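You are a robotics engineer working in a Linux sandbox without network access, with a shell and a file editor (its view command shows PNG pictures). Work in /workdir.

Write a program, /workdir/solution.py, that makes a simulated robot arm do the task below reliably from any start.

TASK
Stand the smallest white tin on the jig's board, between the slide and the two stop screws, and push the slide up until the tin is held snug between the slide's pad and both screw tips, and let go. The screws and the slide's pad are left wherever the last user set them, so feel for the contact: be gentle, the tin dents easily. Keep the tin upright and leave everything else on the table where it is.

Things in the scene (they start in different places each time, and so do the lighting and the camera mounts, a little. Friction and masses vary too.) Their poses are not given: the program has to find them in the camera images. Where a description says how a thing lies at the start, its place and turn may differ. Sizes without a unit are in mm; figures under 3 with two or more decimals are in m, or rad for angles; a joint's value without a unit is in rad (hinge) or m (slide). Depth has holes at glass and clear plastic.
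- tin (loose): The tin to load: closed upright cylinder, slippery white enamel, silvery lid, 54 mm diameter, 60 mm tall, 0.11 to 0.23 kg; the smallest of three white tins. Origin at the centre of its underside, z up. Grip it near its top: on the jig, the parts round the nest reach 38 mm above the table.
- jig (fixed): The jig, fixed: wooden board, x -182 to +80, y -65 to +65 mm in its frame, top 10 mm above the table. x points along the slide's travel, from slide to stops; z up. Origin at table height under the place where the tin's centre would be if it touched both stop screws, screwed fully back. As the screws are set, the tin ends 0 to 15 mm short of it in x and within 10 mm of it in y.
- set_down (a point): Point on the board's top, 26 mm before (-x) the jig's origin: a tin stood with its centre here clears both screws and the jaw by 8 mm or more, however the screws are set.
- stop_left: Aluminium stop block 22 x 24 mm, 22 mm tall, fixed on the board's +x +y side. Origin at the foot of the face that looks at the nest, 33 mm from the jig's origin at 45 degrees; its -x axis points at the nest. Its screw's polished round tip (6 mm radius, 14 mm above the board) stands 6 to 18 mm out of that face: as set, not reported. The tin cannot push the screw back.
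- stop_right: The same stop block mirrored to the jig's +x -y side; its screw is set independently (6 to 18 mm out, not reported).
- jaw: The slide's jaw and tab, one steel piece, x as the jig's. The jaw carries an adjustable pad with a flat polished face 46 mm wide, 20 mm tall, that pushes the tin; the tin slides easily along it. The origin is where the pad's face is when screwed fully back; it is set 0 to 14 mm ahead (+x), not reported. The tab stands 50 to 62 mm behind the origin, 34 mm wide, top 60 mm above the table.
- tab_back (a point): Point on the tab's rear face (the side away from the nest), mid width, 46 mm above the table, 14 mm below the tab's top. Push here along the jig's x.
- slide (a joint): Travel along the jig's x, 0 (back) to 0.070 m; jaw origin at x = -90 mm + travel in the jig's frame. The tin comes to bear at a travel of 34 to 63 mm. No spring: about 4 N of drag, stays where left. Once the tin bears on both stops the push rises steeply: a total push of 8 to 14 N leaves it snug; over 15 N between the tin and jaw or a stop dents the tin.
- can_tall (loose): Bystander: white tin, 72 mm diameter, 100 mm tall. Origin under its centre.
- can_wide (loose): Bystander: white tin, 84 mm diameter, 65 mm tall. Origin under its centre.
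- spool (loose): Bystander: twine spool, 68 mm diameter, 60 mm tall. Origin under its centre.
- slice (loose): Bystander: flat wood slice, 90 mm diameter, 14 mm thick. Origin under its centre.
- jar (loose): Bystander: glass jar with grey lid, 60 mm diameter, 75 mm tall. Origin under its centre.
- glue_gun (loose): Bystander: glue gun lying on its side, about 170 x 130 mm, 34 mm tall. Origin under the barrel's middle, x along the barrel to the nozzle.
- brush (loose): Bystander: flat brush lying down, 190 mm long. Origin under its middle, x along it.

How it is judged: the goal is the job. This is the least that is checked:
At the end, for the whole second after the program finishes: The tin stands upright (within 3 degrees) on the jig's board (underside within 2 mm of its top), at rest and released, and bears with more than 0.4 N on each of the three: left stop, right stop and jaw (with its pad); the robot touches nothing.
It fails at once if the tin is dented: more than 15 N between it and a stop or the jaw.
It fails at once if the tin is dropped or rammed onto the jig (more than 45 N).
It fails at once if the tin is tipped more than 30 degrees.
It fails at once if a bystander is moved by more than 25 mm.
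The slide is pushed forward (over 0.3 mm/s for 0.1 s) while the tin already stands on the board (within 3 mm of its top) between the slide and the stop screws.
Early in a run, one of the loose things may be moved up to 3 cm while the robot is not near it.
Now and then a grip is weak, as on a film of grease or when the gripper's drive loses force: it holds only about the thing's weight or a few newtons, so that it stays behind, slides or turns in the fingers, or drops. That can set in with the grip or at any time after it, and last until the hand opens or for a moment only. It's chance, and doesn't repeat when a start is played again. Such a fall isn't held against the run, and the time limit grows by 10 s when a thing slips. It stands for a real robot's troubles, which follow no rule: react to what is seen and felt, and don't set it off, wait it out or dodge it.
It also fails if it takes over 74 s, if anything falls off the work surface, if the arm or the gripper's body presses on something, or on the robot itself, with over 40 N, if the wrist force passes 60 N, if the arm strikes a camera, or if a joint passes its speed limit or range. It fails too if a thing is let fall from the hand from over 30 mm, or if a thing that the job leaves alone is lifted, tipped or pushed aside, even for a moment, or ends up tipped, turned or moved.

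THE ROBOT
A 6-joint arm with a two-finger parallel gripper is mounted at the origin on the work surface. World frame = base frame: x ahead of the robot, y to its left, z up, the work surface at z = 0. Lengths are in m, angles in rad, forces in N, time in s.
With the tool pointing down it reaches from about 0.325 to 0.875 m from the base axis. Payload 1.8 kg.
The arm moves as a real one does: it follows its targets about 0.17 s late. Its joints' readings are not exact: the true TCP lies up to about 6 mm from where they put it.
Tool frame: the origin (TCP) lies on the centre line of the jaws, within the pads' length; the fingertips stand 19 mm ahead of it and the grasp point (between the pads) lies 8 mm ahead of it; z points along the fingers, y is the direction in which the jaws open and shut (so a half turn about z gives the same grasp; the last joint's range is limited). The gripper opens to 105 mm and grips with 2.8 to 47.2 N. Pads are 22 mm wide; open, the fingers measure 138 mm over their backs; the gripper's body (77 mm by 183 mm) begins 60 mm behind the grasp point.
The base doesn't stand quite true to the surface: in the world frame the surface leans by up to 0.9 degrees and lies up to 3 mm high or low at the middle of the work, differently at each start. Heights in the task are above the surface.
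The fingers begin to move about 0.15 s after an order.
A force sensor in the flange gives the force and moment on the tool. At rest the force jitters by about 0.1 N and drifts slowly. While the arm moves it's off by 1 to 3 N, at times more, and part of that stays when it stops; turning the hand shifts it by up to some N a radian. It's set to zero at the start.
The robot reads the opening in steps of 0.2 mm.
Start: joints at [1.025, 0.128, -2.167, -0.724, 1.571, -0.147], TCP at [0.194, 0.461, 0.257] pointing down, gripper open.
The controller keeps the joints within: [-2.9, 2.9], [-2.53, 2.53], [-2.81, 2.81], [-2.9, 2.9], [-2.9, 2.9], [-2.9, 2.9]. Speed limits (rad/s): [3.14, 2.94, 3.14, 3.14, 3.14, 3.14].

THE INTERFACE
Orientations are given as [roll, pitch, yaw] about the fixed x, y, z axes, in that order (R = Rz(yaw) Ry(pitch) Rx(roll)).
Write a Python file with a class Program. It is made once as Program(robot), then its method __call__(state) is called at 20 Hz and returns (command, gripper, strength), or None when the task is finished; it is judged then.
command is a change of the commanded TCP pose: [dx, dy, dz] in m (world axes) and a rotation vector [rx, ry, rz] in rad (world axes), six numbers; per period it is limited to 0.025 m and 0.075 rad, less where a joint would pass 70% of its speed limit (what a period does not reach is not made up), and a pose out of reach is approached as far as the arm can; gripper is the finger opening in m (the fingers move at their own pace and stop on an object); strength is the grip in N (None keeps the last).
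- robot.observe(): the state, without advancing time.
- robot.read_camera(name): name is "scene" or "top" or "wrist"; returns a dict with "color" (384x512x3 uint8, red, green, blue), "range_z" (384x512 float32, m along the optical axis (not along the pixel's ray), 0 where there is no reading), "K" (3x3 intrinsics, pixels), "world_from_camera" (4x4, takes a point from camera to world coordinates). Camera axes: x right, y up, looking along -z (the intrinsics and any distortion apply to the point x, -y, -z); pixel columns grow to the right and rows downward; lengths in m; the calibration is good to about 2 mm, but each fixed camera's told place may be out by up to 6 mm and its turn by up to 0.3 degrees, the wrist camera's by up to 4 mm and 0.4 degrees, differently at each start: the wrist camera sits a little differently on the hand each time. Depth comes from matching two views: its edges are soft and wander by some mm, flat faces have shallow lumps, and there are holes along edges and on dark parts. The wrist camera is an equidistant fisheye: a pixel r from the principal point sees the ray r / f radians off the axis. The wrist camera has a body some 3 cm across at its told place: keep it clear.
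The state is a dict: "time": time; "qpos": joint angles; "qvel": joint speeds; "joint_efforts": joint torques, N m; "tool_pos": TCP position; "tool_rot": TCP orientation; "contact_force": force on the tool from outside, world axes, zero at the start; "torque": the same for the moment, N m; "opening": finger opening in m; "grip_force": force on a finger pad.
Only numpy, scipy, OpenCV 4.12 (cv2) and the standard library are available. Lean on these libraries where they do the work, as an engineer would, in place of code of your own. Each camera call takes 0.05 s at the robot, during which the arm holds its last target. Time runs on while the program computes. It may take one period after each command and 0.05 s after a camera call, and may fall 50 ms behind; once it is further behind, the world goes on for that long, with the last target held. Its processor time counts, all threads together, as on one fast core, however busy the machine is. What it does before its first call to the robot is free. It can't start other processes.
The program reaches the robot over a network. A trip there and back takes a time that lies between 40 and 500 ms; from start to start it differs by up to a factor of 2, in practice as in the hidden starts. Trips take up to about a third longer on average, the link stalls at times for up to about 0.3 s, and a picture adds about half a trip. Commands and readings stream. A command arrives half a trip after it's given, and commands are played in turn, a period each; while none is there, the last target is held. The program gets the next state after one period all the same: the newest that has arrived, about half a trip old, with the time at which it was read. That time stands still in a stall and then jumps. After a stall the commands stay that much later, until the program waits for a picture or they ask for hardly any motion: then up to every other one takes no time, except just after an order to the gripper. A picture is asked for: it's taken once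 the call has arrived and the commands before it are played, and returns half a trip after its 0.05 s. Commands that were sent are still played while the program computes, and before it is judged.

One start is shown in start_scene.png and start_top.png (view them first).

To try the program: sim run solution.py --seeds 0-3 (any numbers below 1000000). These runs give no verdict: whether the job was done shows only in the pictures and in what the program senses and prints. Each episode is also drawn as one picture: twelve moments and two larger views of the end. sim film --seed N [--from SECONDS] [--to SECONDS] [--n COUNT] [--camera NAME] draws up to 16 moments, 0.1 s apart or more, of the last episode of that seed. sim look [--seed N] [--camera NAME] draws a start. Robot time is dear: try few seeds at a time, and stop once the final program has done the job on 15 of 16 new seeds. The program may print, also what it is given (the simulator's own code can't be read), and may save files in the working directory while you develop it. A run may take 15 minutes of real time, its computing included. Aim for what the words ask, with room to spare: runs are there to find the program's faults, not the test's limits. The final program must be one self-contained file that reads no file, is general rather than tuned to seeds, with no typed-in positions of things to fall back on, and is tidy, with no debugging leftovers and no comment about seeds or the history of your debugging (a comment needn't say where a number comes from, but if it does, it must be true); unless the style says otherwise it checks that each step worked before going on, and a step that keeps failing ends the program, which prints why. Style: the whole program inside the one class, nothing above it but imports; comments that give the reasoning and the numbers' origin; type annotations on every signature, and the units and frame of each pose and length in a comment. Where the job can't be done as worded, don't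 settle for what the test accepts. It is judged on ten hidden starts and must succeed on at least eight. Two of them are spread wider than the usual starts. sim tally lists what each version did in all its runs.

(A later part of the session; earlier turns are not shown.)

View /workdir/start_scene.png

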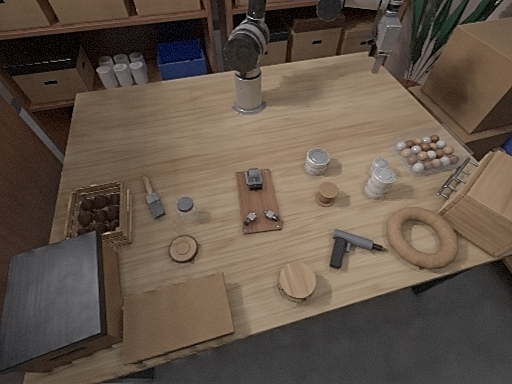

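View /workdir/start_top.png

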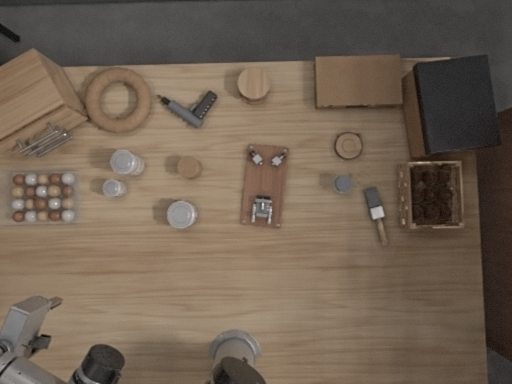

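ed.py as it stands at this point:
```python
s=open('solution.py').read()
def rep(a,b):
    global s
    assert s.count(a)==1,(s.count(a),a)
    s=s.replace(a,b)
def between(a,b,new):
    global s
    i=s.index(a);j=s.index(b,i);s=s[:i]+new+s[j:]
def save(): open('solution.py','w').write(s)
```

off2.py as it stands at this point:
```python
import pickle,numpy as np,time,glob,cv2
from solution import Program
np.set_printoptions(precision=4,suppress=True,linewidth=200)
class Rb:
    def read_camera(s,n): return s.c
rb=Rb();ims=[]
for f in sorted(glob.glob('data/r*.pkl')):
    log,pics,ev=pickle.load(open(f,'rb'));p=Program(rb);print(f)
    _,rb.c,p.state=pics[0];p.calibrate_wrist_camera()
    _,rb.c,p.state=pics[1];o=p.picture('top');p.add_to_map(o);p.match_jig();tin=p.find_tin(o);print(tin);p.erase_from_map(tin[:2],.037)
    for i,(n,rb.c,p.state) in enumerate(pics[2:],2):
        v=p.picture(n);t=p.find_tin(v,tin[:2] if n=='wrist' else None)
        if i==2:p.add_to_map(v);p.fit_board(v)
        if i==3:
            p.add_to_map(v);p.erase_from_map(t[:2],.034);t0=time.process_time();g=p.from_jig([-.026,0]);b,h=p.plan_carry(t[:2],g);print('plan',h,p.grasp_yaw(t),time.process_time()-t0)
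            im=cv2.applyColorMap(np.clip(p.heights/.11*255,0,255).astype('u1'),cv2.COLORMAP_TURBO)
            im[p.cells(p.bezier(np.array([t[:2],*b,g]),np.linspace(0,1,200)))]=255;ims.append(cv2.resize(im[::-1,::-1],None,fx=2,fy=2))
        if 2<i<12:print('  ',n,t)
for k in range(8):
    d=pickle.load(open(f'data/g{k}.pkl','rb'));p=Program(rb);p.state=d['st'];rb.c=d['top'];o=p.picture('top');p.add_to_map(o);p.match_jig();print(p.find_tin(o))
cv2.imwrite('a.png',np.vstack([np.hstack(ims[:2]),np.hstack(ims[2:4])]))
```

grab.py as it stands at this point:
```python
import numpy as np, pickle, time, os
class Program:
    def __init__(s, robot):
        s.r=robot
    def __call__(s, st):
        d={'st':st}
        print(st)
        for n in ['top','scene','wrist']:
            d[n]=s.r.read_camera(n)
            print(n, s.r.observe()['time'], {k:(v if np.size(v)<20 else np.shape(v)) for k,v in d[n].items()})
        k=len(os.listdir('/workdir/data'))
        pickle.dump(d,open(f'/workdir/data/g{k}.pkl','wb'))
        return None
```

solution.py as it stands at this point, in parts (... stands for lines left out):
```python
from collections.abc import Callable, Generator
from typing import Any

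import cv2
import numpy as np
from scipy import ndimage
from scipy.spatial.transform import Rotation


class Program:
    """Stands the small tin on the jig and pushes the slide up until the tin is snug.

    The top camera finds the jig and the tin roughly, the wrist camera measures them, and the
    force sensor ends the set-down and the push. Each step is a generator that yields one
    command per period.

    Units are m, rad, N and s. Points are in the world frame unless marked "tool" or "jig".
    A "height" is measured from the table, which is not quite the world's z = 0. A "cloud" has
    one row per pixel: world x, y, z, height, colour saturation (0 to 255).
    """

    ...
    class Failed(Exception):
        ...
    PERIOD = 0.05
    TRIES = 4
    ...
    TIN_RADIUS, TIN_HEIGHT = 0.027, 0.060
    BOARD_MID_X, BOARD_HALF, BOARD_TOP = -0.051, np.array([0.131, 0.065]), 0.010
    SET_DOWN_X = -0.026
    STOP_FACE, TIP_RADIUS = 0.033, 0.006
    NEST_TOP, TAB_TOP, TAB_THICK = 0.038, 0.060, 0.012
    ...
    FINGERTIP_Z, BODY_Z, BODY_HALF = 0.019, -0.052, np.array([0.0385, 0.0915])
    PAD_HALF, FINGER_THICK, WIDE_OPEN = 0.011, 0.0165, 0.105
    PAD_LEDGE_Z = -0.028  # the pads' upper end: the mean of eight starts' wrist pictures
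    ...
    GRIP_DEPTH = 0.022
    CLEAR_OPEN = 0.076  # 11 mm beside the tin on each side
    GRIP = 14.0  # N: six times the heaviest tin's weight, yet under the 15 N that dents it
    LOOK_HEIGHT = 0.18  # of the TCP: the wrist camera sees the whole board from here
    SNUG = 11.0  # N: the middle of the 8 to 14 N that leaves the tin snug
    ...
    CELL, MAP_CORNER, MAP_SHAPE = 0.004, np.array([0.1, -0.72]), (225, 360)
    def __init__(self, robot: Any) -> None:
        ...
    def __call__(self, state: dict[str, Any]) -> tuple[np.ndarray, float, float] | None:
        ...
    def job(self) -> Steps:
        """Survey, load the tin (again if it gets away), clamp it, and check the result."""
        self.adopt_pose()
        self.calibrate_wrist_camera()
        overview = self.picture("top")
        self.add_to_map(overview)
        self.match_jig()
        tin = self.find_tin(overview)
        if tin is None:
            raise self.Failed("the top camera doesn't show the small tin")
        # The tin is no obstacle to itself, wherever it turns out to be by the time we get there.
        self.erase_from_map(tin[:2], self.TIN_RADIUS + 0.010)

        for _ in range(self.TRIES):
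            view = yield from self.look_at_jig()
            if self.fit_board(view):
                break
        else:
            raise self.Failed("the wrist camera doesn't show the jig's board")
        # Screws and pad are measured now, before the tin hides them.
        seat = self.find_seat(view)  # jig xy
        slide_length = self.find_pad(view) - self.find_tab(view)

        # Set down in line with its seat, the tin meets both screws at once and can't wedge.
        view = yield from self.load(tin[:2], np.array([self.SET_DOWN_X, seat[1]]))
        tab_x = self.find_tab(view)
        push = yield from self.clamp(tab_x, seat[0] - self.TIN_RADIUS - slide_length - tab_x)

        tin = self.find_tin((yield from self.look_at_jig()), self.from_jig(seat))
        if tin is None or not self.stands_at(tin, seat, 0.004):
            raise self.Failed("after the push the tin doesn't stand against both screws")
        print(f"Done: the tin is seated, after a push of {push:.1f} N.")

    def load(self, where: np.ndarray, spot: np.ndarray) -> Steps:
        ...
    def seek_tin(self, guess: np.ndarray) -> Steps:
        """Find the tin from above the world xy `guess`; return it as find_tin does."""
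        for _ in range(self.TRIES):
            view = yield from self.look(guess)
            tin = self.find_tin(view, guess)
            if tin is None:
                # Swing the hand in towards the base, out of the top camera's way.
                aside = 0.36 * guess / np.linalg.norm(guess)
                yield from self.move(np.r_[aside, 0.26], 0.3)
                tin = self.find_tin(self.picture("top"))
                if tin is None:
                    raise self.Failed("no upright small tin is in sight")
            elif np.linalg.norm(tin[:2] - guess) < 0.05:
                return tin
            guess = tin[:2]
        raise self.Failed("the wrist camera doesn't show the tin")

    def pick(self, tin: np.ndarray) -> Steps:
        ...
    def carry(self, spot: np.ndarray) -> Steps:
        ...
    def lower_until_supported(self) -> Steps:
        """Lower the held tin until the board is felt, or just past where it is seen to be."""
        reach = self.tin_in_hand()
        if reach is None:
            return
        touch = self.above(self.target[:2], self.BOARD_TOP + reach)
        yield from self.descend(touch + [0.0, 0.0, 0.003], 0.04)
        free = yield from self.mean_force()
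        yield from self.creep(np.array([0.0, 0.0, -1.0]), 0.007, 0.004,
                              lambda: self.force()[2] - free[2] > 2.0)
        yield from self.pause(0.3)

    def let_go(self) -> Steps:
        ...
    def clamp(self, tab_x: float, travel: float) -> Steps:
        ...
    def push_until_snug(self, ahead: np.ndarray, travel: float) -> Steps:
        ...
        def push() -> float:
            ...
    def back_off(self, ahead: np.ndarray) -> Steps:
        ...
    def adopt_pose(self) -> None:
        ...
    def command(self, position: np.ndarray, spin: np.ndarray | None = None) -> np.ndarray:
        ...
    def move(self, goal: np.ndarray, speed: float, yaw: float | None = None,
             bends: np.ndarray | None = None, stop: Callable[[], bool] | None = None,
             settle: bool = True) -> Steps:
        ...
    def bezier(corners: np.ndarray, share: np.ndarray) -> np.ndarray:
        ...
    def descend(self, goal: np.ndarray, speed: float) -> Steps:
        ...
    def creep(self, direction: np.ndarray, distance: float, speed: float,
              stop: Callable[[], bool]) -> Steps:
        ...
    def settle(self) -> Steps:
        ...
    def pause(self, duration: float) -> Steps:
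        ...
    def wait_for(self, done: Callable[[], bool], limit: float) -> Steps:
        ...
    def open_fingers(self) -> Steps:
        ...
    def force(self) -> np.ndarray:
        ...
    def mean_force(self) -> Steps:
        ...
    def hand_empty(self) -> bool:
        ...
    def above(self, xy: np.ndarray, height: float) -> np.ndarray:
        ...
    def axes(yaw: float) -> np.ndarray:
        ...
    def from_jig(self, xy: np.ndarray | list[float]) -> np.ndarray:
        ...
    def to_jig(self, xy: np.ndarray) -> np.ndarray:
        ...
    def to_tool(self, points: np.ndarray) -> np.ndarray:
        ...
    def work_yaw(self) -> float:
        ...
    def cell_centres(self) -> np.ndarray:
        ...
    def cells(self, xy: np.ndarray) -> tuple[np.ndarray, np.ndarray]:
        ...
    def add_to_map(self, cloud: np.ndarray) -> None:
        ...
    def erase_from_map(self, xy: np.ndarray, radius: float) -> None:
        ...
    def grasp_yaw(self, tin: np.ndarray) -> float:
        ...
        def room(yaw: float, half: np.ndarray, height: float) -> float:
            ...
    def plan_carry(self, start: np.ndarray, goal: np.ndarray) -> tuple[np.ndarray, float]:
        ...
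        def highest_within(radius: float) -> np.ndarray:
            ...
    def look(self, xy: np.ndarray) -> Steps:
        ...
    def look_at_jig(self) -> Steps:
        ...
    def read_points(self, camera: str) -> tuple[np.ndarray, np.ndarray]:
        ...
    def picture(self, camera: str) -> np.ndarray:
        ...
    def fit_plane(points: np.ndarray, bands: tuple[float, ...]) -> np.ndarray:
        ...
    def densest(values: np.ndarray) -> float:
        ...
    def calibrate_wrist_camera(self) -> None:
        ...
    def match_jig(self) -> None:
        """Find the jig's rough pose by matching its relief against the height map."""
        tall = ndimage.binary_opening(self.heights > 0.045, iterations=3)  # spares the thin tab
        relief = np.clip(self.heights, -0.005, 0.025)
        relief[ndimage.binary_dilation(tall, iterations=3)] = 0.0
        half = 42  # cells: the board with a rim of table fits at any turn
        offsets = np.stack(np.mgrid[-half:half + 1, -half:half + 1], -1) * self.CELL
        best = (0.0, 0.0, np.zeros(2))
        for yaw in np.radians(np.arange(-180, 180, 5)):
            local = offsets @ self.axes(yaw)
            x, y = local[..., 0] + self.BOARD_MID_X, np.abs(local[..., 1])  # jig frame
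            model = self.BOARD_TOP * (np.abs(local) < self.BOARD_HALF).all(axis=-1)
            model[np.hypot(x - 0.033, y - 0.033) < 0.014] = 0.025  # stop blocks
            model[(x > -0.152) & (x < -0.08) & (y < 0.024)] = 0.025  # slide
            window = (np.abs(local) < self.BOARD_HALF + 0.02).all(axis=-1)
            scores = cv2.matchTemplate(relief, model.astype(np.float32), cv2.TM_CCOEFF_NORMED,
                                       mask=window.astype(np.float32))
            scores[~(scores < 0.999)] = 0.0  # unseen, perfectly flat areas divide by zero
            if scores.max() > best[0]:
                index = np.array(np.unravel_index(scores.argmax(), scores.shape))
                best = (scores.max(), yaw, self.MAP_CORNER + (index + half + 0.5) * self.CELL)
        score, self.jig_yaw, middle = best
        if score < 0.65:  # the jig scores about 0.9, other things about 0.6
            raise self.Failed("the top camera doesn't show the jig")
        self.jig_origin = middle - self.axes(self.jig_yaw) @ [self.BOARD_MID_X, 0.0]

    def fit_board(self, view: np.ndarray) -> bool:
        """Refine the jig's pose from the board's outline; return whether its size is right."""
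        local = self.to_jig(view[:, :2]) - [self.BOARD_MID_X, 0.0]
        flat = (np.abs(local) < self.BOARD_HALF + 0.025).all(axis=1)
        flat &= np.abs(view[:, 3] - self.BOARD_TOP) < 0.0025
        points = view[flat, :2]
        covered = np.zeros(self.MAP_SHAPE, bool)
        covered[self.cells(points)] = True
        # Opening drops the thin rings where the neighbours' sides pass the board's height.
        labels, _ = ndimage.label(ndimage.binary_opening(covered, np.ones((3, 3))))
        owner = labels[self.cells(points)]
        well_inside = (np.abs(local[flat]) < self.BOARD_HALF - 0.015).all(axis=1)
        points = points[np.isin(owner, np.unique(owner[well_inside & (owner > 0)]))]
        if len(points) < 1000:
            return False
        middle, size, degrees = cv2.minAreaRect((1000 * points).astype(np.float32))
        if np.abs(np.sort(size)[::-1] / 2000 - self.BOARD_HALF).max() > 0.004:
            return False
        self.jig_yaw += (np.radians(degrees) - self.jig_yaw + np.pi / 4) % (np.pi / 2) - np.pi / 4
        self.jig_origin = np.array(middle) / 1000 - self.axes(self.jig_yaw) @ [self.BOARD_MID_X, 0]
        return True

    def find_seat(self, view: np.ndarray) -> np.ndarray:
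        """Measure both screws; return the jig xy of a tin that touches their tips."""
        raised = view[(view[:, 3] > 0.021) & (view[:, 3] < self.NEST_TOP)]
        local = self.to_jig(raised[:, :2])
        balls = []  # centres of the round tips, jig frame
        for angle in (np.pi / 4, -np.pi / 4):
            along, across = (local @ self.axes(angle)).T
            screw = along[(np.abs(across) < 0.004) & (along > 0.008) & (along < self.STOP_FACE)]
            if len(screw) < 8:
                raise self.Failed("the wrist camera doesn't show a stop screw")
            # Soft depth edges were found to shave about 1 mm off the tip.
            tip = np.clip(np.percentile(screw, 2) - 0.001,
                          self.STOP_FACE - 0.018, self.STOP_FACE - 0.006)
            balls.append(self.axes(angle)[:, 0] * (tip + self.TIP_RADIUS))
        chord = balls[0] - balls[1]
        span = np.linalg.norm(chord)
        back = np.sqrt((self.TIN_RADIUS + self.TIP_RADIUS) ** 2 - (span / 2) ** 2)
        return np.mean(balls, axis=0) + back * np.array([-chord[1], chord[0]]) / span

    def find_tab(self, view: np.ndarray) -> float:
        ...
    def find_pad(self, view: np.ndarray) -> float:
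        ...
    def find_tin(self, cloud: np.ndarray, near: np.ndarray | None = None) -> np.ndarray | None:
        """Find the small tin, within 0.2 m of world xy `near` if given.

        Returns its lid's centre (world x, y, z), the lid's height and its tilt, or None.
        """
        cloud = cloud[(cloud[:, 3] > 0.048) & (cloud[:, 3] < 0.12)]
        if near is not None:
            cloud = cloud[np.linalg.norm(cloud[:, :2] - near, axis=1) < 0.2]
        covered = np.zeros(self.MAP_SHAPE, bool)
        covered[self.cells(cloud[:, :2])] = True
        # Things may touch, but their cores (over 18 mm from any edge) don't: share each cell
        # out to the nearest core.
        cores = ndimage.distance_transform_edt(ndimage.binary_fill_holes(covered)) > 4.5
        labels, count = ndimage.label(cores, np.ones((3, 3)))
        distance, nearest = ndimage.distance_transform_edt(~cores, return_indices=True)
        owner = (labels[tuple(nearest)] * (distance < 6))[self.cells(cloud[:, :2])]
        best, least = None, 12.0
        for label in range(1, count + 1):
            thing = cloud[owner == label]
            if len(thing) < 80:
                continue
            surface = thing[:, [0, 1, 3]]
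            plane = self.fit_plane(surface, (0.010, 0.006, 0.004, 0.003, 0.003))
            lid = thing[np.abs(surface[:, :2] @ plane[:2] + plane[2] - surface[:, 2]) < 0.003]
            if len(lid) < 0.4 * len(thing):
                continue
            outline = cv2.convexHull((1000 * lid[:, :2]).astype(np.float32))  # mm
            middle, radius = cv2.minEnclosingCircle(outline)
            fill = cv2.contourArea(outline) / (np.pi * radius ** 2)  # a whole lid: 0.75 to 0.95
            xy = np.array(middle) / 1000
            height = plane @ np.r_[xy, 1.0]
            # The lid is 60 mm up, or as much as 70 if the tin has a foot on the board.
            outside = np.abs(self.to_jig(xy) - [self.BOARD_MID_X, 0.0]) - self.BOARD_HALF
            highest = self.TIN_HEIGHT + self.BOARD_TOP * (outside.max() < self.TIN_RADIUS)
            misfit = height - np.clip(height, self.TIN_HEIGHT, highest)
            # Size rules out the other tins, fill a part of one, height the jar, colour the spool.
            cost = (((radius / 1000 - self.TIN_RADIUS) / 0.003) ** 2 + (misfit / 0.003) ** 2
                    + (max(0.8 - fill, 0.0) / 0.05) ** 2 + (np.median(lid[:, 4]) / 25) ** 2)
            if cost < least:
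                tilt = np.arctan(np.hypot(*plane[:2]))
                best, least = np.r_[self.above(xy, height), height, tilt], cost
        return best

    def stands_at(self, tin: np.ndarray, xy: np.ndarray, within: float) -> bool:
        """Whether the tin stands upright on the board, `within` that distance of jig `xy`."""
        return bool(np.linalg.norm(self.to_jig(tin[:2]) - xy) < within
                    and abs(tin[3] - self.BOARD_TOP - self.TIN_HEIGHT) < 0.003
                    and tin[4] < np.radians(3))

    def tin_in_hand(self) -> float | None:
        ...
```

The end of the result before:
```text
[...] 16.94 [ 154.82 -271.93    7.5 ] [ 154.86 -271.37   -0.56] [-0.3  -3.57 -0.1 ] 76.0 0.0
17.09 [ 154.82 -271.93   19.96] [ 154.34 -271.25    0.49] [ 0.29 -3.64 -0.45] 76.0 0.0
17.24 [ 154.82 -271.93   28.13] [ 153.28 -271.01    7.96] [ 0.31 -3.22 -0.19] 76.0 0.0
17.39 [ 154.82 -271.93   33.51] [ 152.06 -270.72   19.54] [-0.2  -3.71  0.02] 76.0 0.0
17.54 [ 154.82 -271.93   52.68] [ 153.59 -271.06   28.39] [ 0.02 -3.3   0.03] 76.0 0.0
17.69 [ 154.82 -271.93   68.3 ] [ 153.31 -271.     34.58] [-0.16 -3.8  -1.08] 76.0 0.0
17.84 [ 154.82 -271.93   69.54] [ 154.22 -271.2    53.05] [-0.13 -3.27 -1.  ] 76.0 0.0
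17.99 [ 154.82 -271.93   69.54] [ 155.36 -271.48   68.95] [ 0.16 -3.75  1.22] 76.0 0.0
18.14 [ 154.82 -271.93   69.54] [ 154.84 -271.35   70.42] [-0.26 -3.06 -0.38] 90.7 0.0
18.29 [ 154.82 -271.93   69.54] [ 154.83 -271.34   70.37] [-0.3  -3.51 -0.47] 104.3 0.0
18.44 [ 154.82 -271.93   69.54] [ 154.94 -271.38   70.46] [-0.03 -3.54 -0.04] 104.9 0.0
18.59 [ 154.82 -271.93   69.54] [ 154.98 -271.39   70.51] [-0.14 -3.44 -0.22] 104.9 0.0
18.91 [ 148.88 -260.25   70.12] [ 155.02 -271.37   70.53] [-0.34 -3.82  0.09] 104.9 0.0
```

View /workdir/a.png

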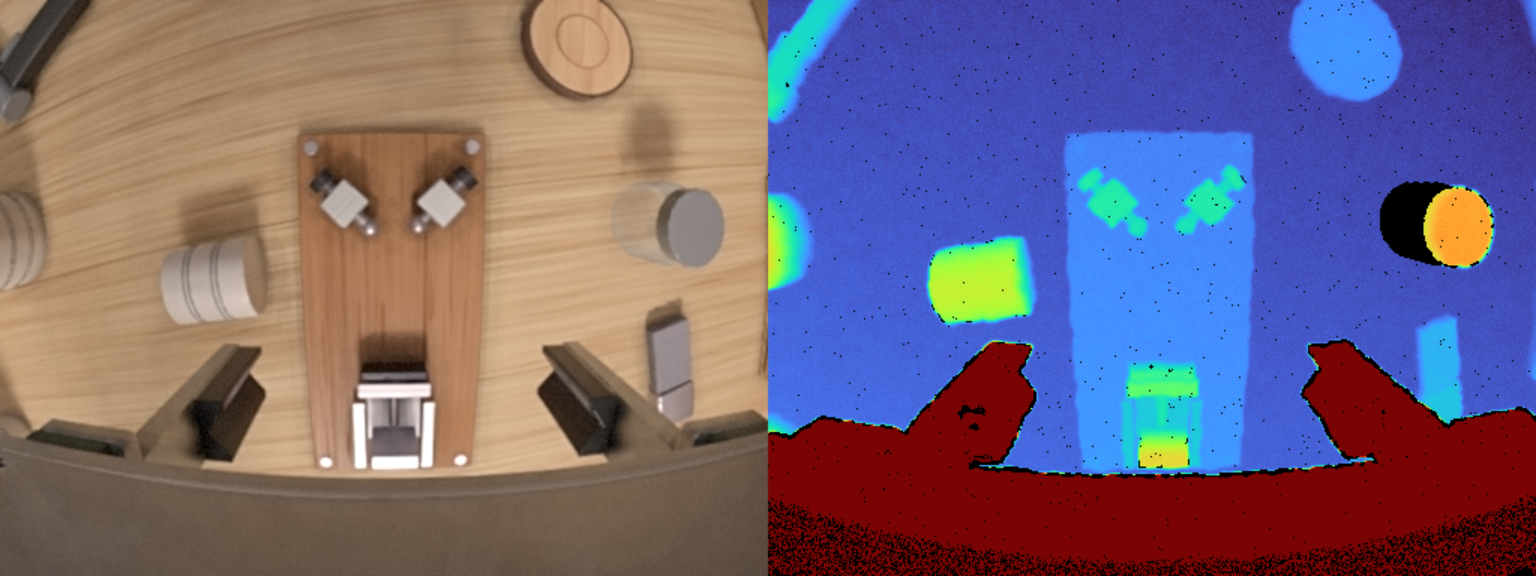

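```bash
cd /workdir; cp solution.py old.py; python3 - <<'E'
from ed import *
between('    def fit_board','    def find_seat','''    def fit_board(self, view: np.ndarray) -> bool:
        """Refine the jig's pose by fitting the board's 10 mm step; return whether it fits."""
        middle = self.from_jig([self.BOARD_MID_X, 0.0])

        def outside(pose: np.ndarray, xy: np.ndarray) -> np.ndarray:
            """How far world `xy` lies outside a board shifted and turned by `pose` (x, y, yaw)."""
            local = (xy - middle - pose[:2]) @ self.axes(self.jig_yaw + pose[2])
            return (np.abs(local) - self.BOARD_HALF).max(axis=1)

        def misfit(pose: np.ndarray, blur: float) -> np.ndarray:
            """Seen less modelled height along the rim, the step blurred by `blur`."""
            return rim[:, 3] - self.BOARD_TOP * special.expit(-outside(pose, rim[:, :2]) / blur)

        pose = np.zeros(3)
        low = view[view[:, 3] < self.BOARD_TOP + 0.003][::5]
        rim = low[np.abs(outside(pose, low[:, :2])) < 0.025]
        if len(rim) < 1000:
            return False
        for blur in (0.005, 0.001):  # a wide step first, to bridge the top camera's error
            pose = optimize.least_squares(misfit, pose, args=(blur,), loss="soft_l1", f_scale=0.002,
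                                          x_scale=[0.001, 0.001, 0.01]).x
        if np.mean(np.abs(misfit(pose, 0.001)) < 0.003) < 0.8:
            return False
        self.jig_yaw += pose[2]
        self.jig_origin = middle + pose[:2] - self.axes(self.jig_yaw) @ [self.BOARD_MID_X, 0.0]
        return True

''')
rep('from scipy import ndimage','from scipy import ndimage, optimize, special')
rep('a whole lid: 0.75 to 0.95','a whole lid: 0.7 or more')
rep('''        yield from self.descend(touch + [0.0, 0.0, 0.003], 0.04)
        free =''','''        if not (yield from self.descend(touch + [0.0, 0.0, 0.003], 0.04)):
            return  # it slid down in the fingers meanwhile, and stands already
        free =''')
save()
E
sed -e 's/^        score, self.jig_yaw, middle = best/&; print("score",round(float(score),2),end=" ")/' -e 's/^        if np.mean(np.abs(misfit(pose, 0.001)) < 0.003) < 0.8:/        print("inl",np.mean(np.abs(misfit(pose, 0.001)) < 0.003).round(2),len(rim),end=" ")\n&/' -e 's/^        labels, count = ndimage.label(cores, np.ones((3, 3)))/&; self.edt=ndimage.distance_transform_edt(ndimage.binary_fill_holes(covered))/' -e 's/^                tilt = np.arctan/                self.cost=cost\n&/' solution.py > probe.py
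cat > off3.py <<'E'
import pickle,numpy as np,time,glob,cv2,probe,old
np.set_printoptions(precision=4,suppress=True,linewidth=200)
class Rb:
    def read_camera(s,n): return s.c
rb=Rb()
for f in sorted(glob.glob('data/r*.pkl')):
    log,pics,ev=pickle.load(open(f,'rb'));p=probe.Program(rb)
    _,rb.c,p.state=pics[0];p.calibrate_wrist_camera()
    _,rb.c,p.state=pics[1];o=p.picture('top');p.add_to_map(o);p.match_jig();tin=p.find_tin(o);i,j=p.cells(tin[:2]);print('edt',p.edt[i-2:i+3,j-2:j+3].max().round(1),'cost',round(p.cost,1),end=' ')
    _,rb.c,p.state=pics[2];v=p.picture('wrist');o0,y0=p.jig_origin.copy(),p.jig_yaw
    old.Program.fit_board(p,v);o1,y1=p.jig_origin.copy(),p.jig_yaw;s1=p.from_jig(p.find_seat(v))
    p.jig_origin,p.jig_yaw=o0+[.01,-.01],y0+.04;t=time.process_time();ok=p.fit_board(v)
    print(ok,-p.to_jig(o1)*1e3,round(p.jig_yaw-y1,4),(p.from_jig(p.find_seat(v))-s1)*1e3,round(time.process_time()-t,2))
E
python3 off3.py
```

```text
score 0.87 edt 6.0 cost 0.5 inl 0.98 4881 True [0.8883 0.0395] -0.0029 [ 0.1526 -0.2145] 0.21
score 0.87 edt 6.0 cost 0.5 inl 0.99 4879 True [ 0.3643 -0.2326] -0.0032 [0.0276 0.0483] 0.18
score 0.87 edt 5.8 cost 2.0 inl 0.99 4795 True [-0.0972  0.0568] -0.0011 [-0.0155  0.0113] 0.18
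score 0.88 edt 5.4 cost 1.2 inl 0.98 5069 True [1.1699 0.3703] 0.003 [0.1852 0.0647] 0.19
score 0.89 edt 5.8 cost 2.1 inl 0.99 4900 True [ 0.2548 -0.5629] 0.0004 [-0.0376 -0.0179] 0.21
score 0.87 edt 6.0 cost 1.1 inl 1.0 5035 True [-0.3061  0.1229] -0.0013 [-0.3093  0.0973] 0.18
score 0.89 edt 5.8 cost 3.4 inl 1.0 4856 True [-0.9829 -0.0153] 0.0003 [-0.1086 -0.1551] 0.19
score 0.89 edt 5.8 cost 2.4 inl 0.99 5070 True [-0.2083  0.3187] 0.007 [-0.1671 -0.2142] 0.19
```

```bash
cd /workdir; python3 - <<'E'
from ed import *
rep('''        overview = self.picture("top")
        self.add_to_map(overview)
        self.match_jig()
        tin = self.find_tin(overview)
        if tin is None:
            raise self.Failed("the top camera doesn't show the small tin")
''','''        self.add_to_map(self.picture("top"))
        self.match_jig()
        tin = self.spot_tin()
''')
rep('''                tin = self.find_tin(self.picture("top"))
                if tin is None:
                    raise self.Failed("no upright small tin is in sight")
''','''                tin = self.spot_tin()
''')
rep("out of the top camera's way","out of the fixed cameras' way")
rep('''    def stands_at''','''    def spot_tin(self) -> np.ndarray:
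        """Find the tin roughly with the fixed cameras; return it as find_tin does."""
        for camera in ("top", "scene", "top"):
            tin = self.find_tin(self.picture(camera))
            if tin is not None:
                return tin
        raise self.Failed("no upright small tin is in sight: it is hidden or has fallen over")

    def stands_at''')
rep("the jig scores about 0.9, other things about 0.6","the jig scores about 0.9, the best wrong match about 0.6")
rep('''        """Update''' if 0 else '''    The top camera finds the jig and the tin roughly, the wrist camera measures them, and the
    force sensor ends the set-down and the push. Each step is a generator that yields one
    command per period.''','''    The fixed cameras find the jig and the tin roughly, the wrist camera measures them, and
    the force sensor ends the set-down and the push. Each step is a generator that yields one
    command per period.''')
save()
E
python3 - <<'E'
import pickle,numpy as np,sys
sys.path.insert(0,'/workdir')
from solution import Program
np.set_printoptions(precision=4,suppress=True,linewidth=200)
class Rb:
    def read_camera(s,n): return s.d[n]
rb=Rb()
for k in range(8):
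    rb.d=pickle.load(open(f'/workdir/data/g{k}.pkl','rb'));p=Program(rb);p.state=rb.d['st'];p.add_to_map(p.picture('top'));p.match_jig();print(p.spot_tin(),p.find_tin(p.picture('scene')))
E
awk 'length>100' solution.py; cat solution.py
```

```text
[0.4877 0.3028 0.0707 0.0606 0.0953] [0.6019 0.321  0.0715 0.0586 0.0592]
[0.4265 0.2859 0.059  0.0605 0.0792] [0.4277 0.2776 0.0539 0.0606 0.1674]
[0.5457 0.0745 0.0636 0.0593 0.0254] None
[0.5178 0.178  0.0616 0.0605 0.0334] [0.5265 0.1685 0.0575 0.0609 0.0992]
[0.4977 0.0945 0.0617 0.0591 0.0862] [0.4955 0.0895 0.0687 0.0613 0.0253]
[0.4845 0.3985 0.0575 0.0587 0.1205] None
[0.4436 0.2261 0.0661 0.0601 0.0655] [0.4484 0.2226 0.0656 0.0596 0.1784]
[0.5732 0.0684 0.0608 0.0599 0.0507] [0.5786 0.0694 0.0606 0.061  0.0661]
from collections.abc import Callable, Generator
from typing import Any

import cv2
import numpy as np
from scipy import ndimage, optimize, special
from scipy.spatial.transform import Rotation


class Program:
    """Stands the small tin on the jig and pushes the slide up until the tin is snug.

    The fixed cameras find the jig and the tin roughly, the wrist camera measures them, and
    the force sensor ends the set-down and the push. Each step is a generator that yields one
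    command per period.

    Units are m, rad, N and s. Points are in the world frame unless marked "tool" or "jig".
    A "height" is measured from the table, which is not quite the world's z = 0. A "cloud" has
    one row per pixel: world x, y, z, height, colour saturation (0 to 255).
    """

    Steps = Generator[np.ndarray, None, Any]

    class Failed(Exception):
        """The job can't go on; the message says why."""

    PERIOD = 0.05
    TRIES = 4

    # The tin and the jig, from the task's description (m; x and y in the jig frame).
    TIN_RADIUS, TIN_HEIGHT = 0.027, 0.060
    BOARD_MID_X, BOARD_HALF, BOARD_TOP = -0.051, np.array([0.131, 0.065]), 0.010
    SET_DOWN_X = -0.026
    STOP_FACE, TIP_RADIUS = 0.033, 0.006
    NEST_TOP, TAB_TOP, TAB_THICK = 0.038, 0.060, 0.012

    # The hand (m, tool frame), from the robot's description.
    FINGERTIP_Z, BODY_Z, BODY_HALF = 0.019, -0.052, np.array([0.0385, 0.0915])
    PAD_HALF, FINGER_THICK, WIDE_OPEN = 0.011, 0.0165, 0.105
    PAD_LEDGE_Z = -0.028  # the pads' upper end: the mean of eight starts' wrist pictures

    # The fingertips go 22 mm down the tin: then they clear the nest's parts by 10 mm, and
    # the hand's body stays 9 mm above the tallest bystander.
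    GRIP_DEPTH = 0.022
    CLEAR_OPEN = 0.076  # 11 mm beside the tin on each side
    GRIP = 14.0  # N: six times the heaviest tin's weight, yet under the 15 N that dents it
    LOOK_HEIGHT = 0.18  # of the TCP: the wrist camera sees the whole board from here
    SNUG = 11.0  # N: the middle of the 8 to 14 N that leaves the tin snug

    # The height map: cell size (m), world xy of its first corner (m), number of cells.
    CELL, MAP_CORNER, MAP_SHAPE = 0.004, np.array([0.1, -0.72]), (225, 360)

    def __init__(self, robot: Any) -> None:
        self.robot = robot
        self.steps = self.job()
        self.state: dict[str, Any] = {}
        self.fresh = True  # False while a stalled link repeats an old state
        self.target = np.zeros(3)  # commanded TCP position
        self.turn = Rotation.identity()  # commanded TCP orientation
        self.opening = self.WIDE_OPEN  # commanded
        self.camera_shift = np.zeros(3)  # corrects the wrist camera's told place, tool frame
        self.table = np.zeros(3)  # the table near the last picture: z = table . (x, y, 1)
        self.heights = np.zeros(self.MAP_SHAPE, np.float32)
        self.jig_origin = np.zeros(2)  # world xy
        self.jig_yaw = 0.0

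    def __call__(self, state: dict[str, Any]) -> tuple[np.ndarray, float, float] | None:
        self.fresh = state["time"] > self.state.get("time", -1.0)
        self.state = state
        try:
            return next(self.steps), self.opening, self.GRIP
        except StopIteration:
            return None
        except self.Failed as why:
            print(f"Gave up at {state['time']:.1f} s: {why}")
            return None

    # ------------------------------------------------------------------ the job

    def job(self) -> Steps:
        """Survey, load the tin (again if it gets away), clamp it, and check the result."""
        self.adopt_pose()
        self.calibrate_wrist_camera()
        self.add_to_map(self.picture("top"))
        self.match_jig()
        tin = self.spot_tin()
        # The tin is no obstacle to itself, wherever it turns out to be by the time we get there.
        self.erase_from_map(tin[:2], self.TIN_RADIUS + 0.010)

        for _ in range(self.TRIES):
            view = yield from self.look_at_jig()
            if self.fit_board(view):
                break
        else:
            raise self.Failed("the wrist camera doesn't show the jig's board")
        # Screws and pad are measured now, before the tin hides them.
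        seat = self.find_seat(view)  # jig xy
        slide_length = self.find_pad(view) - self.find_tab(view)

        # Set down in line with its seat, the tin meets both screws at once and can't wedge.
        view = yield from self.load(tin[:2], np.array([self.SET_DOWN_X, seat[1]]))
        tab_x = self.find_tab(view)
        push = yield from self.clamp(tab_x, seat[0] - self.TIN_RADIUS - slide_length - tab_x)

        tin = self.find_tin((yield from self.look_at_jig()), self.from_jig(seat))
        if tin is None or not self.stands_at(tin, seat, 0.004):
            raise self.Failed("after the push the tin doesn't stand against both screws")
        print(f"Done: the tin is seated, after a push of {push:.1f} N.")

    def load(self, where: np.ndarray, spot: np.ndarray) -> Steps:
        """Move the tin from near world xy `where` to jig xy `spot`; return a cloud of it there."""
        for _ in range(self.TRIES):
            tin = yield from self.seek_tin(where)
            arrived = (yield from self.pick(tin)) and (yield from self.carry(spot))
            if arrived:
                yield from self.lower_until_supported()
            where = yield from self.let_go()
            if arrived:
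                view = yield from self.look_at_jig()
                tin = self.find_tin(view, where)
                if tin is not None and self.stands_at(tin, spot, 0.006):
                    return view
                print("The tin isn't standing at the set-down point.")
        raise self.Failed(f"the tin didn't get onto the jig in {self.TRIES} tries")

    def seek_tin(self, guess: np.ndarray) -> Steps:
        """Find the tin from above the world xy `guess`; return it as find_tin does."""
        for _ in range(self.TRIES):
            view = yield from self.look(guess)
            tin = self.find_tin(view, guess)
            if tin is None:
                # Swing the hand in towards the base, out of the fixed cameras' way.
                aside = 0.36 * guess / np.linalg.norm(guess)
                yield from self.move(np.r_[aside, 0.26], 0.3)
                tin = self.spot_tin()
            elif np.linalg.norm(tin[:2] - guess) < 0.05:
                return tin
            guess = tin[:2]
        raise self.Failed("the wrist camera doesn't show the tin")

    def pick(self, tin: np.ndarray) -> Steps:
        """Grip the tin (as find_tin gives it) near its top; return whether the grip is firm."""
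        self.erase_from_map(tin[:2], self.TIN_RADIUS + 0.007)
        self.opening = self.CLEAR_OPEN
        # With the fingertips 55 mm above the lid the hand can turn over any bystander.
        hover = tin[:3] + [0.0, 0.0, self.FINGERTIP_Z + 0.055]
        yield from self.move(hover, 0.15, self.grasp_yaw(tin))
        # A last look, as the hand is now turned: a finger must not land on the lid.
        tin = self.find_tin(self.picture("wrist"), hover[:2])
        if tin is None or np.linalg.norm(tin[:2] - hover[:2]) > 0.008:
            print("The tin is no longer under the hand.")
            return False
        grasp = tin[:3] + [0.0, 0.0, self.FINGERTIP_Z - self.GRIP_DEPTH]
        # The arm bows a few mm off its line when fast, so stop short and finish slowly.
        yield from self.move(grasp + [0.0, 0.0, self.GRIP_DEPTH + 0.006], 0.08)
        if not (yield from self.descend(grasp, 0.035)):
            print("A finger met something on the way down.")
            return False
        for _ in range(2):
            self.opening = 0.03
            yield from self.wait_for(lambda: self.state["grip_force"] > 0.7 * self.GRIP, 1.2)
            yield from self.pause(0.2)
            if self.state["grip_force"] > 0.7 * self.GRIP and not self.hand_empty():
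                return True
            print(f"The grip is only {self.state['grip_force']:.1f} N.")
            yield from self.open_fingers()
        return False

    def carry(self, spot: np.ndarray) -> Steps:
        """Bring the tin over `spot` (jig xy); return False if it got away on the way."""
        start, goal = self.target.copy(), self.from_jig(spot)
        bends, height = self.plan_carry(start[:2], goal)
        reach = self.TIN_HEIGHT + self.FINGERTIP_Z - self.GRIP_DEPTH  # TCP to the underside
        lifted = self.above(start[:2], height + reach)
        yield from self.move(lifted, 0.08)
        held = self.tin_in_hand()
        if held is None or held - reach > 0.005:
            print("The tin slipped as it was lifted.")
            if held is not None:  # put it back rather than drop it
                yield from self.move(start + [0.0, 0.0, held - reach], 0.04, stop=self.hand_empty)
            return False
        end = self.above(goal, height + reach)
        yield from self.move(end, 0.14, self.work_yaw(), bends, self.hand_empty)
        if self.hand_empty():
            print("The tin slipped out on the way.")
        return not self.hand_empty()

    def lower_until_supported(self) -> Steps:
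        """Lower the held tin until the board is felt, or just past where it is seen to be."""
        reach = self.tin_in_hand()
        if reach is None:
            return
        touch = self.above(self.target[:2], self.BOARD_TOP + reach)
        if not (yield from self.descend(touch + [0.0, 0.0, 0.003], 0.04)):
            return  # it slid down in the fingers meanwhile, and stands already
        free = yield from self.mean_force()
        yield from self.creep(np.array([0.0, 0.0, -1.0]), 0.007, 0.004,
                              lambda: self.force()[2] - free[2] > 2.0)
        yield from self.pause(0.3)

    def let_go(self) -> Steps:
        """Open the hand and rise straight up; return the world xy where the tin should be."""
        where = self.target[:2].copy()
        yield from self.open_fingers()
        yield from self.move(self.target + [0.0, 0.0, 0.03], 0.06, settle=False)
        yield from self.move(self.above(where, self.LOOK_HEIGHT), 0.15, settle=False)
        return where

    def clamp(self, tab_x: float, travel: float) -> Steps:
        """Push the tab, its rear face at jig `tab_x`, about `travel` ahead; return the push in N.

        The shut fingers push with their edges, so the load doesn't work against their drive.
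        """
        ahead = np.r_[np.cos(self.jig_yaw), np.sin(self.jig_yaw), 0.0]
        ahead[2] = self.table[:2] @ ahead[:2]
        # The fingers start 14 mm behind the tab, their tips 5 mm below the push point's 46 mm.
        start = self.above(self.from_jig([tab_x - self.PAD_HALF - 0.014, 0.0]),
                           0.041 + self.FINGERTIP_Z)
        self.opening = 0.0
        yield from self.move(start + [0.0, 0.0, 0.045], 0.15, self.work_yaw())
        try:
            if not (yield from self.descend(start, 0.05)):
                raise self.Failed("the fingers met something behind the slide's tab")
            push = yield from self.push_until_snug(ahead, travel)
        except self.Failed:
            yield from self.back_off(ahead)
            raise
        yield from self.back_off(ahead)
        return push

    def push_until_snug(self, ahead: np.ndarray, travel: float) -> Steps:
        """Feel for the tab along the unit vector `ahead` and push it home; return the push in N.

        Once the tin bears, the push was measured to rise by about 7.5 N per mm commanded, and
        to be felt 0.3 s late. So only the stretch that is seen to be free is covered quickly.
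        """
        # The sensor's offset depends on which way the arm last moved, so move before taring.
        yield from self.move(self.target + 0.005 * ahead, 0.012)
        free = yield from self.mean_force()

        def push() -> float:
            return float((free - self.force()) @ ahead)

        # Counting the travel from the felt tab takes the hand-eye error out of it.
        if not (yield from self.creep(ahead, 0.018, 0.008, lambda: push() > 2.0)):
            raise self.Failed("the slide's tab wasn't felt")
        quick = travel - 0.006 - (self.target - self.state["tool_pos"]) @ ahead
        yield from self.creep(ahead, quick, 0.012, lambda: push() > 9.0)
        # At 1 mm/s the lag adds 2 to 2.5 N to the push at which the arm is told to stop.
        if not (yield from self.creep(ahead, 0.018, 0.001, lambda: push() > self.SNUG - 2.5)):
            raise self.Failed("the slide never came to bear on the tin")
        for _ in range(15):
            yield from self.pause(0.6)
            held = float((free - (yield from self.mean_force())) @ ahead)
            if held > 14.0:
                raise self.Failed(f"the push overshot to {held:.1f} N")
            if held > self.SNUG - 1.7:
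                return held
            # Reckoning with 10 N per mm makes each nudge fall a little short.
            yield from self.creep(ahead, (self.SNUG - held) / 10e3, 0.002, lambda: False)
        raise self.Failed("the push doesn't build up")

    def back_off(self, ahead: np.ndarray) -> Steps:
        """Take the fingers off the tab, against the unit vector `ahead`, then up."""
        yield from self.move(self.target - 0.008 * ahead, 0.012)
        yield from self.move(self.target + [0.0, 0.0, 0.07], 0.1, settle=False)

    # ------------------------------------------------------------------ motion and touch

    def adopt_pose(self) -> None:
        """Take the resting arm's pose as the commanded one."""
        self.target = np.array(self.state["tool_pos"], float)
        self.turn = Rotation.from_euler("xyz", self.state["tool_rot"])

    def command(self, position: np.ndarray, spin: np.ndarray | None = None) -> np.ndarray:
        """The command that takes the target to `position` and turns it by rotvec `spin`."""
        spin = np.zeros(3) if spin is None else spin
        shift, self.target = position - self.target, position
        self.turn = Rotation.from_rotvec(spin) * self.turn
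        return np.r_[shift, spin]

    def move(self, goal: np.ndarray, speed: float, yaw: float | None = None,
             bends: np.ndarray | None = None, stop: Callable[[], bool] | None = None,
             settle: bool = True) -> Steps:
        """Ease to `goal` at a mean `speed`, hand pointing down; return whether `stop` fired.

        With `bends` (two world xy) the path is the Bezier curve with those control points.
< truncated lines 296-471 >
... for out in swings for back in swings])
        paths = self.bezier(corners, np.linspace(0.0, 1.0, 70))
        cells = self.cells(paths)
        # The tin may start close beside something: it has 20 mm to get its distance.
        under_way = np.linalg.norm(paths - start, axis=2) > 0.02
        height = np.maximum((needed[cells] * under_way).max(axis=1), self.NEST_TOP) + 0.010
        pieces = np.linalg.norm(np.diff(paths, axis=1), axis=2)
        # In metres of path: 10 mm more height costs 0.1, and a stretch over a thing 10 mm
        # high counts double.
        cost = 10 * height + (pieces * (1 + 100 * np.maximum(under[cells][:, 1:], 0))).sum(axis=1)
        radius = np.linalg.norm(paths, axis=2)
        cost += 100 * np.maximum(np.abs(radius - 0.6) - 0.25, 0).max(axis=1)  # stay in reach
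        best = np.argmin(cost)
        return corners[best, 1:3], float(height[best])

    # ------------------------------------------------------------------ vision

    def look(self, xy: np.ndarray) -> Steps:
        """Return the wrist camera's cloud from above world `xy`, the fingers out of the way."""
        self.opening = self.WIDE_OPEN
        yield from self.move(self.above(xy, self.LOOK_HEIGHT), 0.28, self.work_yaw())
        yield from self.wait_for(lambda: self.state["opening"] > self.WIDE_OPEN - 0.004, 1.0)
        if np.linalg.norm(self.state["tool_pos"] - self.target) > 0.006:
            self.adopt_pose()  # the controller cut a fast move short, and won't make it up
        view = self.picture("wrist")
        self.add_to_map(view)
        return view

    def look_at_jig(self) -> Steps:
        """Return the wrist camera's cloud of the whole board."""
        return (yield from self.look(self.from_jig([self.BOARD_MID_X, 0.0])))

    def read_points(self, camera: str) -> tuple[np.ndarray, np.ndarray]:
        """Read a camera; return world points and their colour saturation."""
        shot = self.robot.read_camera(camera)
        depth, intrinsics, pose = shot["range_z"], shot["K"], shot["world_from_camera"]
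        good = depth > 0
        if camera == "wrist":
            # Soft edges leave points in mid air: drop those where depth jumps by over 8 %.
            kernel = np.ones((3, 3), np.uint8)
            nearest = cv2.erode(np.where(good, depth, np.float32(9.0)), kernel)
            good &= cv2.dilate(depth, kernel) - nearest < 0.08 * depth
        rows, columns = np.nonzero(good)
        ray = (np.c_[columns, rows] - intrinsics[:2, 2]) / np.diag(intrinsics)[:2]
        if camera == "wrist":
            angle = np.linalg.norm(ray, axis=1, keepdims=True) + 1e-9
            ray *= np.tan(angle) / angle
        local = np.c_[ray[:, 0], -ray[:, 1], -np.ones(len(ray))] * depth[good][:, None]
        points = local @ pose[:3, :3].T + pose[:3, 3]
        if camera == "wrist":
            points += Rotation.from_euler("xyz", self.state["tool_rot"]).apply(self.camera_shift)
        return points, cv2.cvtColor(shot["color"], cv2.COLOR_RGB2HSV)[..., 1][good]

    def picture(self, camera: str) -> np.ndarray:
        """Return a camera's cloud, and fit the table's plane to it."""
        points, saturation = self.read_points(camera)
        if camera == "wrist":
            scene = self.to_tool(points)[:, 2] > self.FINGERTIP_Z + 0.03  # not the hand
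            points, saturation = points[scene], saturation[scene]
        sample = points[::11]
        sample = sample[(np.abs(sample[:, 2]) < 0.025) & (np.hypot(*sample[:, :2].T) < 0.9)]
        if len(sample) < 500:
            raise self.Failed(f"the {camera} camera doesn't show the table")
        last = 0.002 if camera == "wrist" else 0.004  # about twice the depth's noise
        self.table = self.fit_plane(sample, (0.010, 0.006, 0.004, last, last))
        height = points[:, 2] - points[:, :2] @ self.table[:2] - self.table[2]
        return np.c_[points, height, saturation]

    @staticmethod
    def fit_plane(points: np.ndarray, bands: tuple[float, ...]) -> np.ndarray:
        """Fit z = plane . (x, y, 1), each time to the points within the next of `bands`."""
        terms = np.c_[points[:, :2], np.ones(len(points))]
        plane = np.array([0.0, 0.0, np.median(points[:, 2])])
        for band in bands:
            close = np.abs(terms @ plane - points[:, 2]) < band
            plane = np.linalg.lstsq(terms[close], points[close, 2], rcond=None)[0]
        return plane

    @staticmethod
    def densest(values: np.ndarray) -> float:
        """The middle of the 2 mm band holding most values: where a face seen edge on lies."""
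        ordered = np.sort(values)
        ends = np.searchsorted(ordered, ordered + 0.002)
        first = np.argmax(ends - np.arange(len(ordered)))
        return float(ordered[first:ends[first]].mean())

    def calibrate_wrist_camera(self) -> None:
        """Find the error in the wrist camera's told place from where it sees the open fingers."""
        points = self.to_tool(self.read_points("wrist")[0])
        points = points[(np.abs(points - [0.0, 0.0, -0.015]) < [0.02, 0.075, 0.035]).all(axis=1)]
        corners = []
        for side in (1, -1):
            x, y, z = points[side * points[:, 1] > 0.04].T
            if len(x) < 300:
                raise self.Failed("the wrist camera doesn't show the fingers")
            edge = self.densest(x[z > -0.022])  # the pad's edge that faces the camera
            behind = x < edge - 0.002
            inner = self.densest(y[behind & (z < -0.036)])  # the finger's face above the pad
            ledge = self.densest(z[behind & (side * (inner - y) > 0.002)])
            corners.append([edge, inner, ledge])
        shift = [self.PAD_HALF, 0.0, self.PAD_LEDGE_Z] - np.mean(corners, axis=0)
        self.camera_shift = np.clip(shift, -0.006, 0.006)  # 4 mm of mount, 2 mm of calibration

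    def match_jig(self) -> None:
        """Find the jig's rough pose by matching its relief against the height map."""
        tall = ndimage.binary_opening(self.heights > 0.045, iterations=3)  # spares the thin tab
        relief = np.clip(self.heights, -0.005, 0.025)
        relief[ndimage.binary_dilation(tall, iterations=3)] = 0.0
        half = 42  # cells: the board with a rim of table fits at any turn
        offsets = np.stack(np.mgrid[-half:half + 1, -half:half + 1], -1) * self.CELL
        best = (0.0, 0.0, np.zeros(2))
        for yaw in np.radians(np.arange(-180, 180, 5)):
            local = offsets @ self.axes(yaw)
            x, y = local[..., 0] + self.BOARD_MID_X, np.abs(local[..., 1])  # jig frame
            model = self.BOARD_TOP * (np.abs(local) < self.BOARD_HALF).all(axis=-1)
            model[np.hypot(x - 0.033, y - 0.033) < 0.014] = 0.025  # stop blocks
            model[(x > -0.152) & (x < -0.08) & (y < 0.024)] = 0.025  # slide
            window = (np.abs(local) < self.BOARD_HALF + 0.02).all(axis=-1)
            scores = cv2.matchTemplate(relief, model.astype(np.float32), cv2.TM_CCOEFF_NORMED,
                                       mask=window.astype(np.float32))
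            scores[~(scores < 0.999)] = 0.0  # unseen, perfectly flat areas divide by zero
            if scores.max() > best[0]:
                index = np.array(np.unravel_index(scores.argmax(), scores.shape))
                best = (scores.max(), yaw, self.MAP_CORNER + (index + half + 0.5) * self.CELL)
        score, self.jig_yaw, middle = best
        if score < 0.65:  # the jig scores about 0.9, the best wrong match about 0.6
            raise self.Failed("the top camera doesn't show the jig")
        self.jig_origin = middle - self.axes(self.jig_yaw) @ [self.BOARD_MID_X, 0.0]

    def fit_board(self, view: np.ndarray) -> bool:
        """Refine the jig's pose by fitting the board's 10 mm step; return whether it fits."""
        middle = self.from_jig([self.BOARD_MID_X, 0.0])

        def outside(pose: np.ndarray, xy: np.ndarray) -> np.ndarray:
            """How far world `xy` lies outside a board shifted and turned by `pose` (x, y, yaw)."""
            local = (xy - middle - pose[:2]) @ self.axes(self.jig_yaw + pose[2])
            return (np.abs(local) - self.BOARD_HALF).max(axis=1)

        def misfit(pose: np.ndarray, blur: float) -> np.ndarray:
            """Seen less modelled height along the rim, the step blurred by `blur`."""
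            return rim[:, 3] - self.BOARD_TOP * special.expit(-outside(pose, rim[:, :2]) / blur)

        pose = np.zeros(3)
        low = view[view[:, 3] < self.BOARD_TOP + 0.003][::5]
        rim = low[np.abs(outside(pose, low[:, :2])) < 0.025]
        if len(rim) < 1000:
            return False
        for blur in (0.005, 0.001):  # a wide step first, to bridge the top camera's error
            pose = optimize.least_squares(misfit, pose, args=(blur,), loss="soft_l1", f_scale=0.002,
                                          x_scale=[0.001, 0.001, 0.01]).x
        if np.mean(np.abs(misfit(pose, 0.001)) < 0.003) < 0.8:
            return False
        self.jig_yaw += pose[2]
        self.jig_origin = middle + pose[:2] - self.axes(self.jig_yaw) @ [self.BOARD_MID_X, 0.0]
        return True

    def find_seat(self, view: np.ndarray) -> np.ndarray:
        """Measure both screws; return the jig xy of a tin that touches their tips."""
        raised = view[(view[:, 3] > 0.021) & (view[:, 3] < self.NEST_TOP)]
        local = self.to_jig(raised[:, :2])
        balls = []  # centres of the round tips, jig frame
        for angle in (np.pi / 4, -np.pi / 4):
            along, across = (local @ self.axes(angle)).T
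            screw = along[(np.abs(across) < 0.004) & (along > 0.008) & (along < self.STOP_FACE)]
            if len(screw) < 8:
                raise self.Failed("the wrist camera doesn't show a stop screw")
            # Soft depth edges were found to shave about 1 mm off the tip.
            tip = np.clip(np.percentile(screw, 2) - 0.001,
                          self.STOP_FACE - 0.018, self.STOP_FACE - 0.006)
            balls.append(self.axes(angle)[:, 0] * (tip + self.TIP_RADIUS))
        chord = balls[0] - balls[1]
        span = np.linalg.norm(chord)
        back = np.sqrt((self.TIN_RADIUS + self.TIP_RADIUS) ** 2 - (span / 2) ** 2)
        return np.mean(balls, axis=0) + back * np.array([-chord[1], chord[0]]) / span

    def find_tab(self, view: np.ndarray) -> float:
        """Return the jig x of the tab's rear face, from the middle of its top."""
        x, y = self.to_jig(view[:, :2]).T
        top = x[(x > -0.17) & (x < -0.09) & (np.abs(y) < 0.012)
                & (np.abs(view[:, 3] - self.TAB_TOP) < 0.003)]
        if len(top) < 30:
            raise self.Failed("the wrist camera doesn't show the slide's tab")
        return float(np.median(top)) - self.TAB_THICK / 2

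    def find_pad(self, view: np.ndarray) -> float:
        """Return the jig x of the pad's face: the slide's foremost part at the pad's height."""
        x, y = self.to_jig(view[:, :2]).T
        slide = x[(x > -0.1) & (x < -0.03) & (np.abs(y) < 0.018)
                  & (np.abs(view[:, 3] - 0.031) < 0.005)]
        if len(slide) < 30:
            raise self.Failed("the wrist camera doesn't show the slide's pad")
        return float(np.percentile(slide, 97))

    def find_tin(self, cloud: np.ndarray, near: np.ndarray | None = None) -> np.ndarray | None:
        """Find the small tin, within 0.2 m of world xy `near` if given.

        Returns its lid's centre (world x, y, z), the lid's height and its tilt, or None.
        """
        cloud = cloud[(cloud[:, 3] > 0.048) & (cloud[:, 3] < 0.12)]
        if near is not None:
            cloud = cloud[np.linalg.norm(cloud[:, :2] - near, axis=1) < 0.2]
        covered = np.zeros(self.MAP_SHAPE, bool)
        covered[self.cells(cloud[:, :2])] = True
        # Things may touch, but their cores (over 18 mm from any edge) don't: share each cell
        # out to the nearest core.
        cores = ndimage.distance_transform_edt(ndimage.binary_fill_holes(covered)) > 4.5
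        labels, count = ndimage.label(cores, np.ones((3, 3)))
        distance, nearest = ndimage.distance_transform_edt(~cores, return_indices=True)
        owner = (labels[tuple(nearest)] * (distance < 6))[self.cells(cloud[:, :2])]
        best, least = None, 12.0
        for label in range(1, count + 1):
            thing = cloud[owner == label]
            if len(thing) < 80:
                continue
            surface = thing[:, [0, 1, 3]]
            plane = self.fit_plane(surface, (0.010, 0.006, 0.004, 0.003, 0.003))
            lid = thing[np.abs(surface[:, :2] @ plane[:2] + plane[2] - surface[:, 2]) < 0.003]
            if len(lid) < 0.4 * len(thing):
                continue
            outline = cv2.convexHull((1000 * lid[:, :2]).astype(np.float32))  # mm
            middle, radius = cv2.minEnclosingCircle(outline)
            fill = cv2.contourArea(outline) / (np.pi * radius ** 2)  # a whole lid: 0.7 or more
            xy = np.array(middle) / 1000
            height = plane @ np.r_[xy, 1.0]
            # The lid is 60 mm up, or as much as 70 if the tin has a foot on the board.
            outside = np.abs(self.to_jig(xy) - [self.BOARD_MID_X, 0.0]) - self.BOARD_HALF
            highest = self.TIN_HEIGHT + self.BOARD_TOP * (outside.max() < self.TIN_RADIUS)
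            misfit = height - np.clip(height, self.TIN_HEIGHT, highest)
            # Size rules out the other tins, fill a part of one, height the jar, colour the spool.
            cost = (((radius / 1000 - self.TIN_RADIUS) / 0.003) ** 2 + (misfit / 0.003) ** 2
                    + (max(0.8 - fill, 0.0) / 0.05) ** 2 + (np.median(lid[:, 4]) / 25) ** 2)
            if cost < least:
                tilt = np.arctan(np.hypot(*plane[:2]))
                best, least = np.r_[self.above(xy, height), height, tilt], cost
        return best

    def spot_tin(self) -> np.ndarray:
        """Find the tin roughly with the fixed cameras; return it as find_tin does."""
        for camera in ("top", "scene", "top"):
            tin = self.find_tin(self.picture(camera))
            if tin is not None:
                return tin
        raise self.Failed("no upright small tin is in sight: it is hidden or has fallen over")

    def stands_at(self, tin: np.ndarray, xy: np.ndarray, within: float) -> bool:
        """Whether the tin stands upright on the board, `within` that distance of jig `xy`."""
        return bool(np.linalg.norm(self.to_jig(tin[:2]) - xy) < within
                    and abs(tin[3] - self.BOARD_TOP - self.TIN_HEIGHT) < 0.003
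                    and tin[4] < np.radians(3))

    def tin_in_hand(self) -> float | None:
        """How far the held tin's underside is ahead of the TCP (tool z), or None if it's gone."""
        if self.hand_empty():
            return None
        points = self.to_tool(self.read_points("wrist")[0])
        lid = points[(np.hypot(*points[:, :2].T) < 0.018) & (np.abs(points[:, 2]) < 0.022), 2]
        return float(np.median(lid)) + self.TIN_HEIGHT if len(lid) > 200 else None
```

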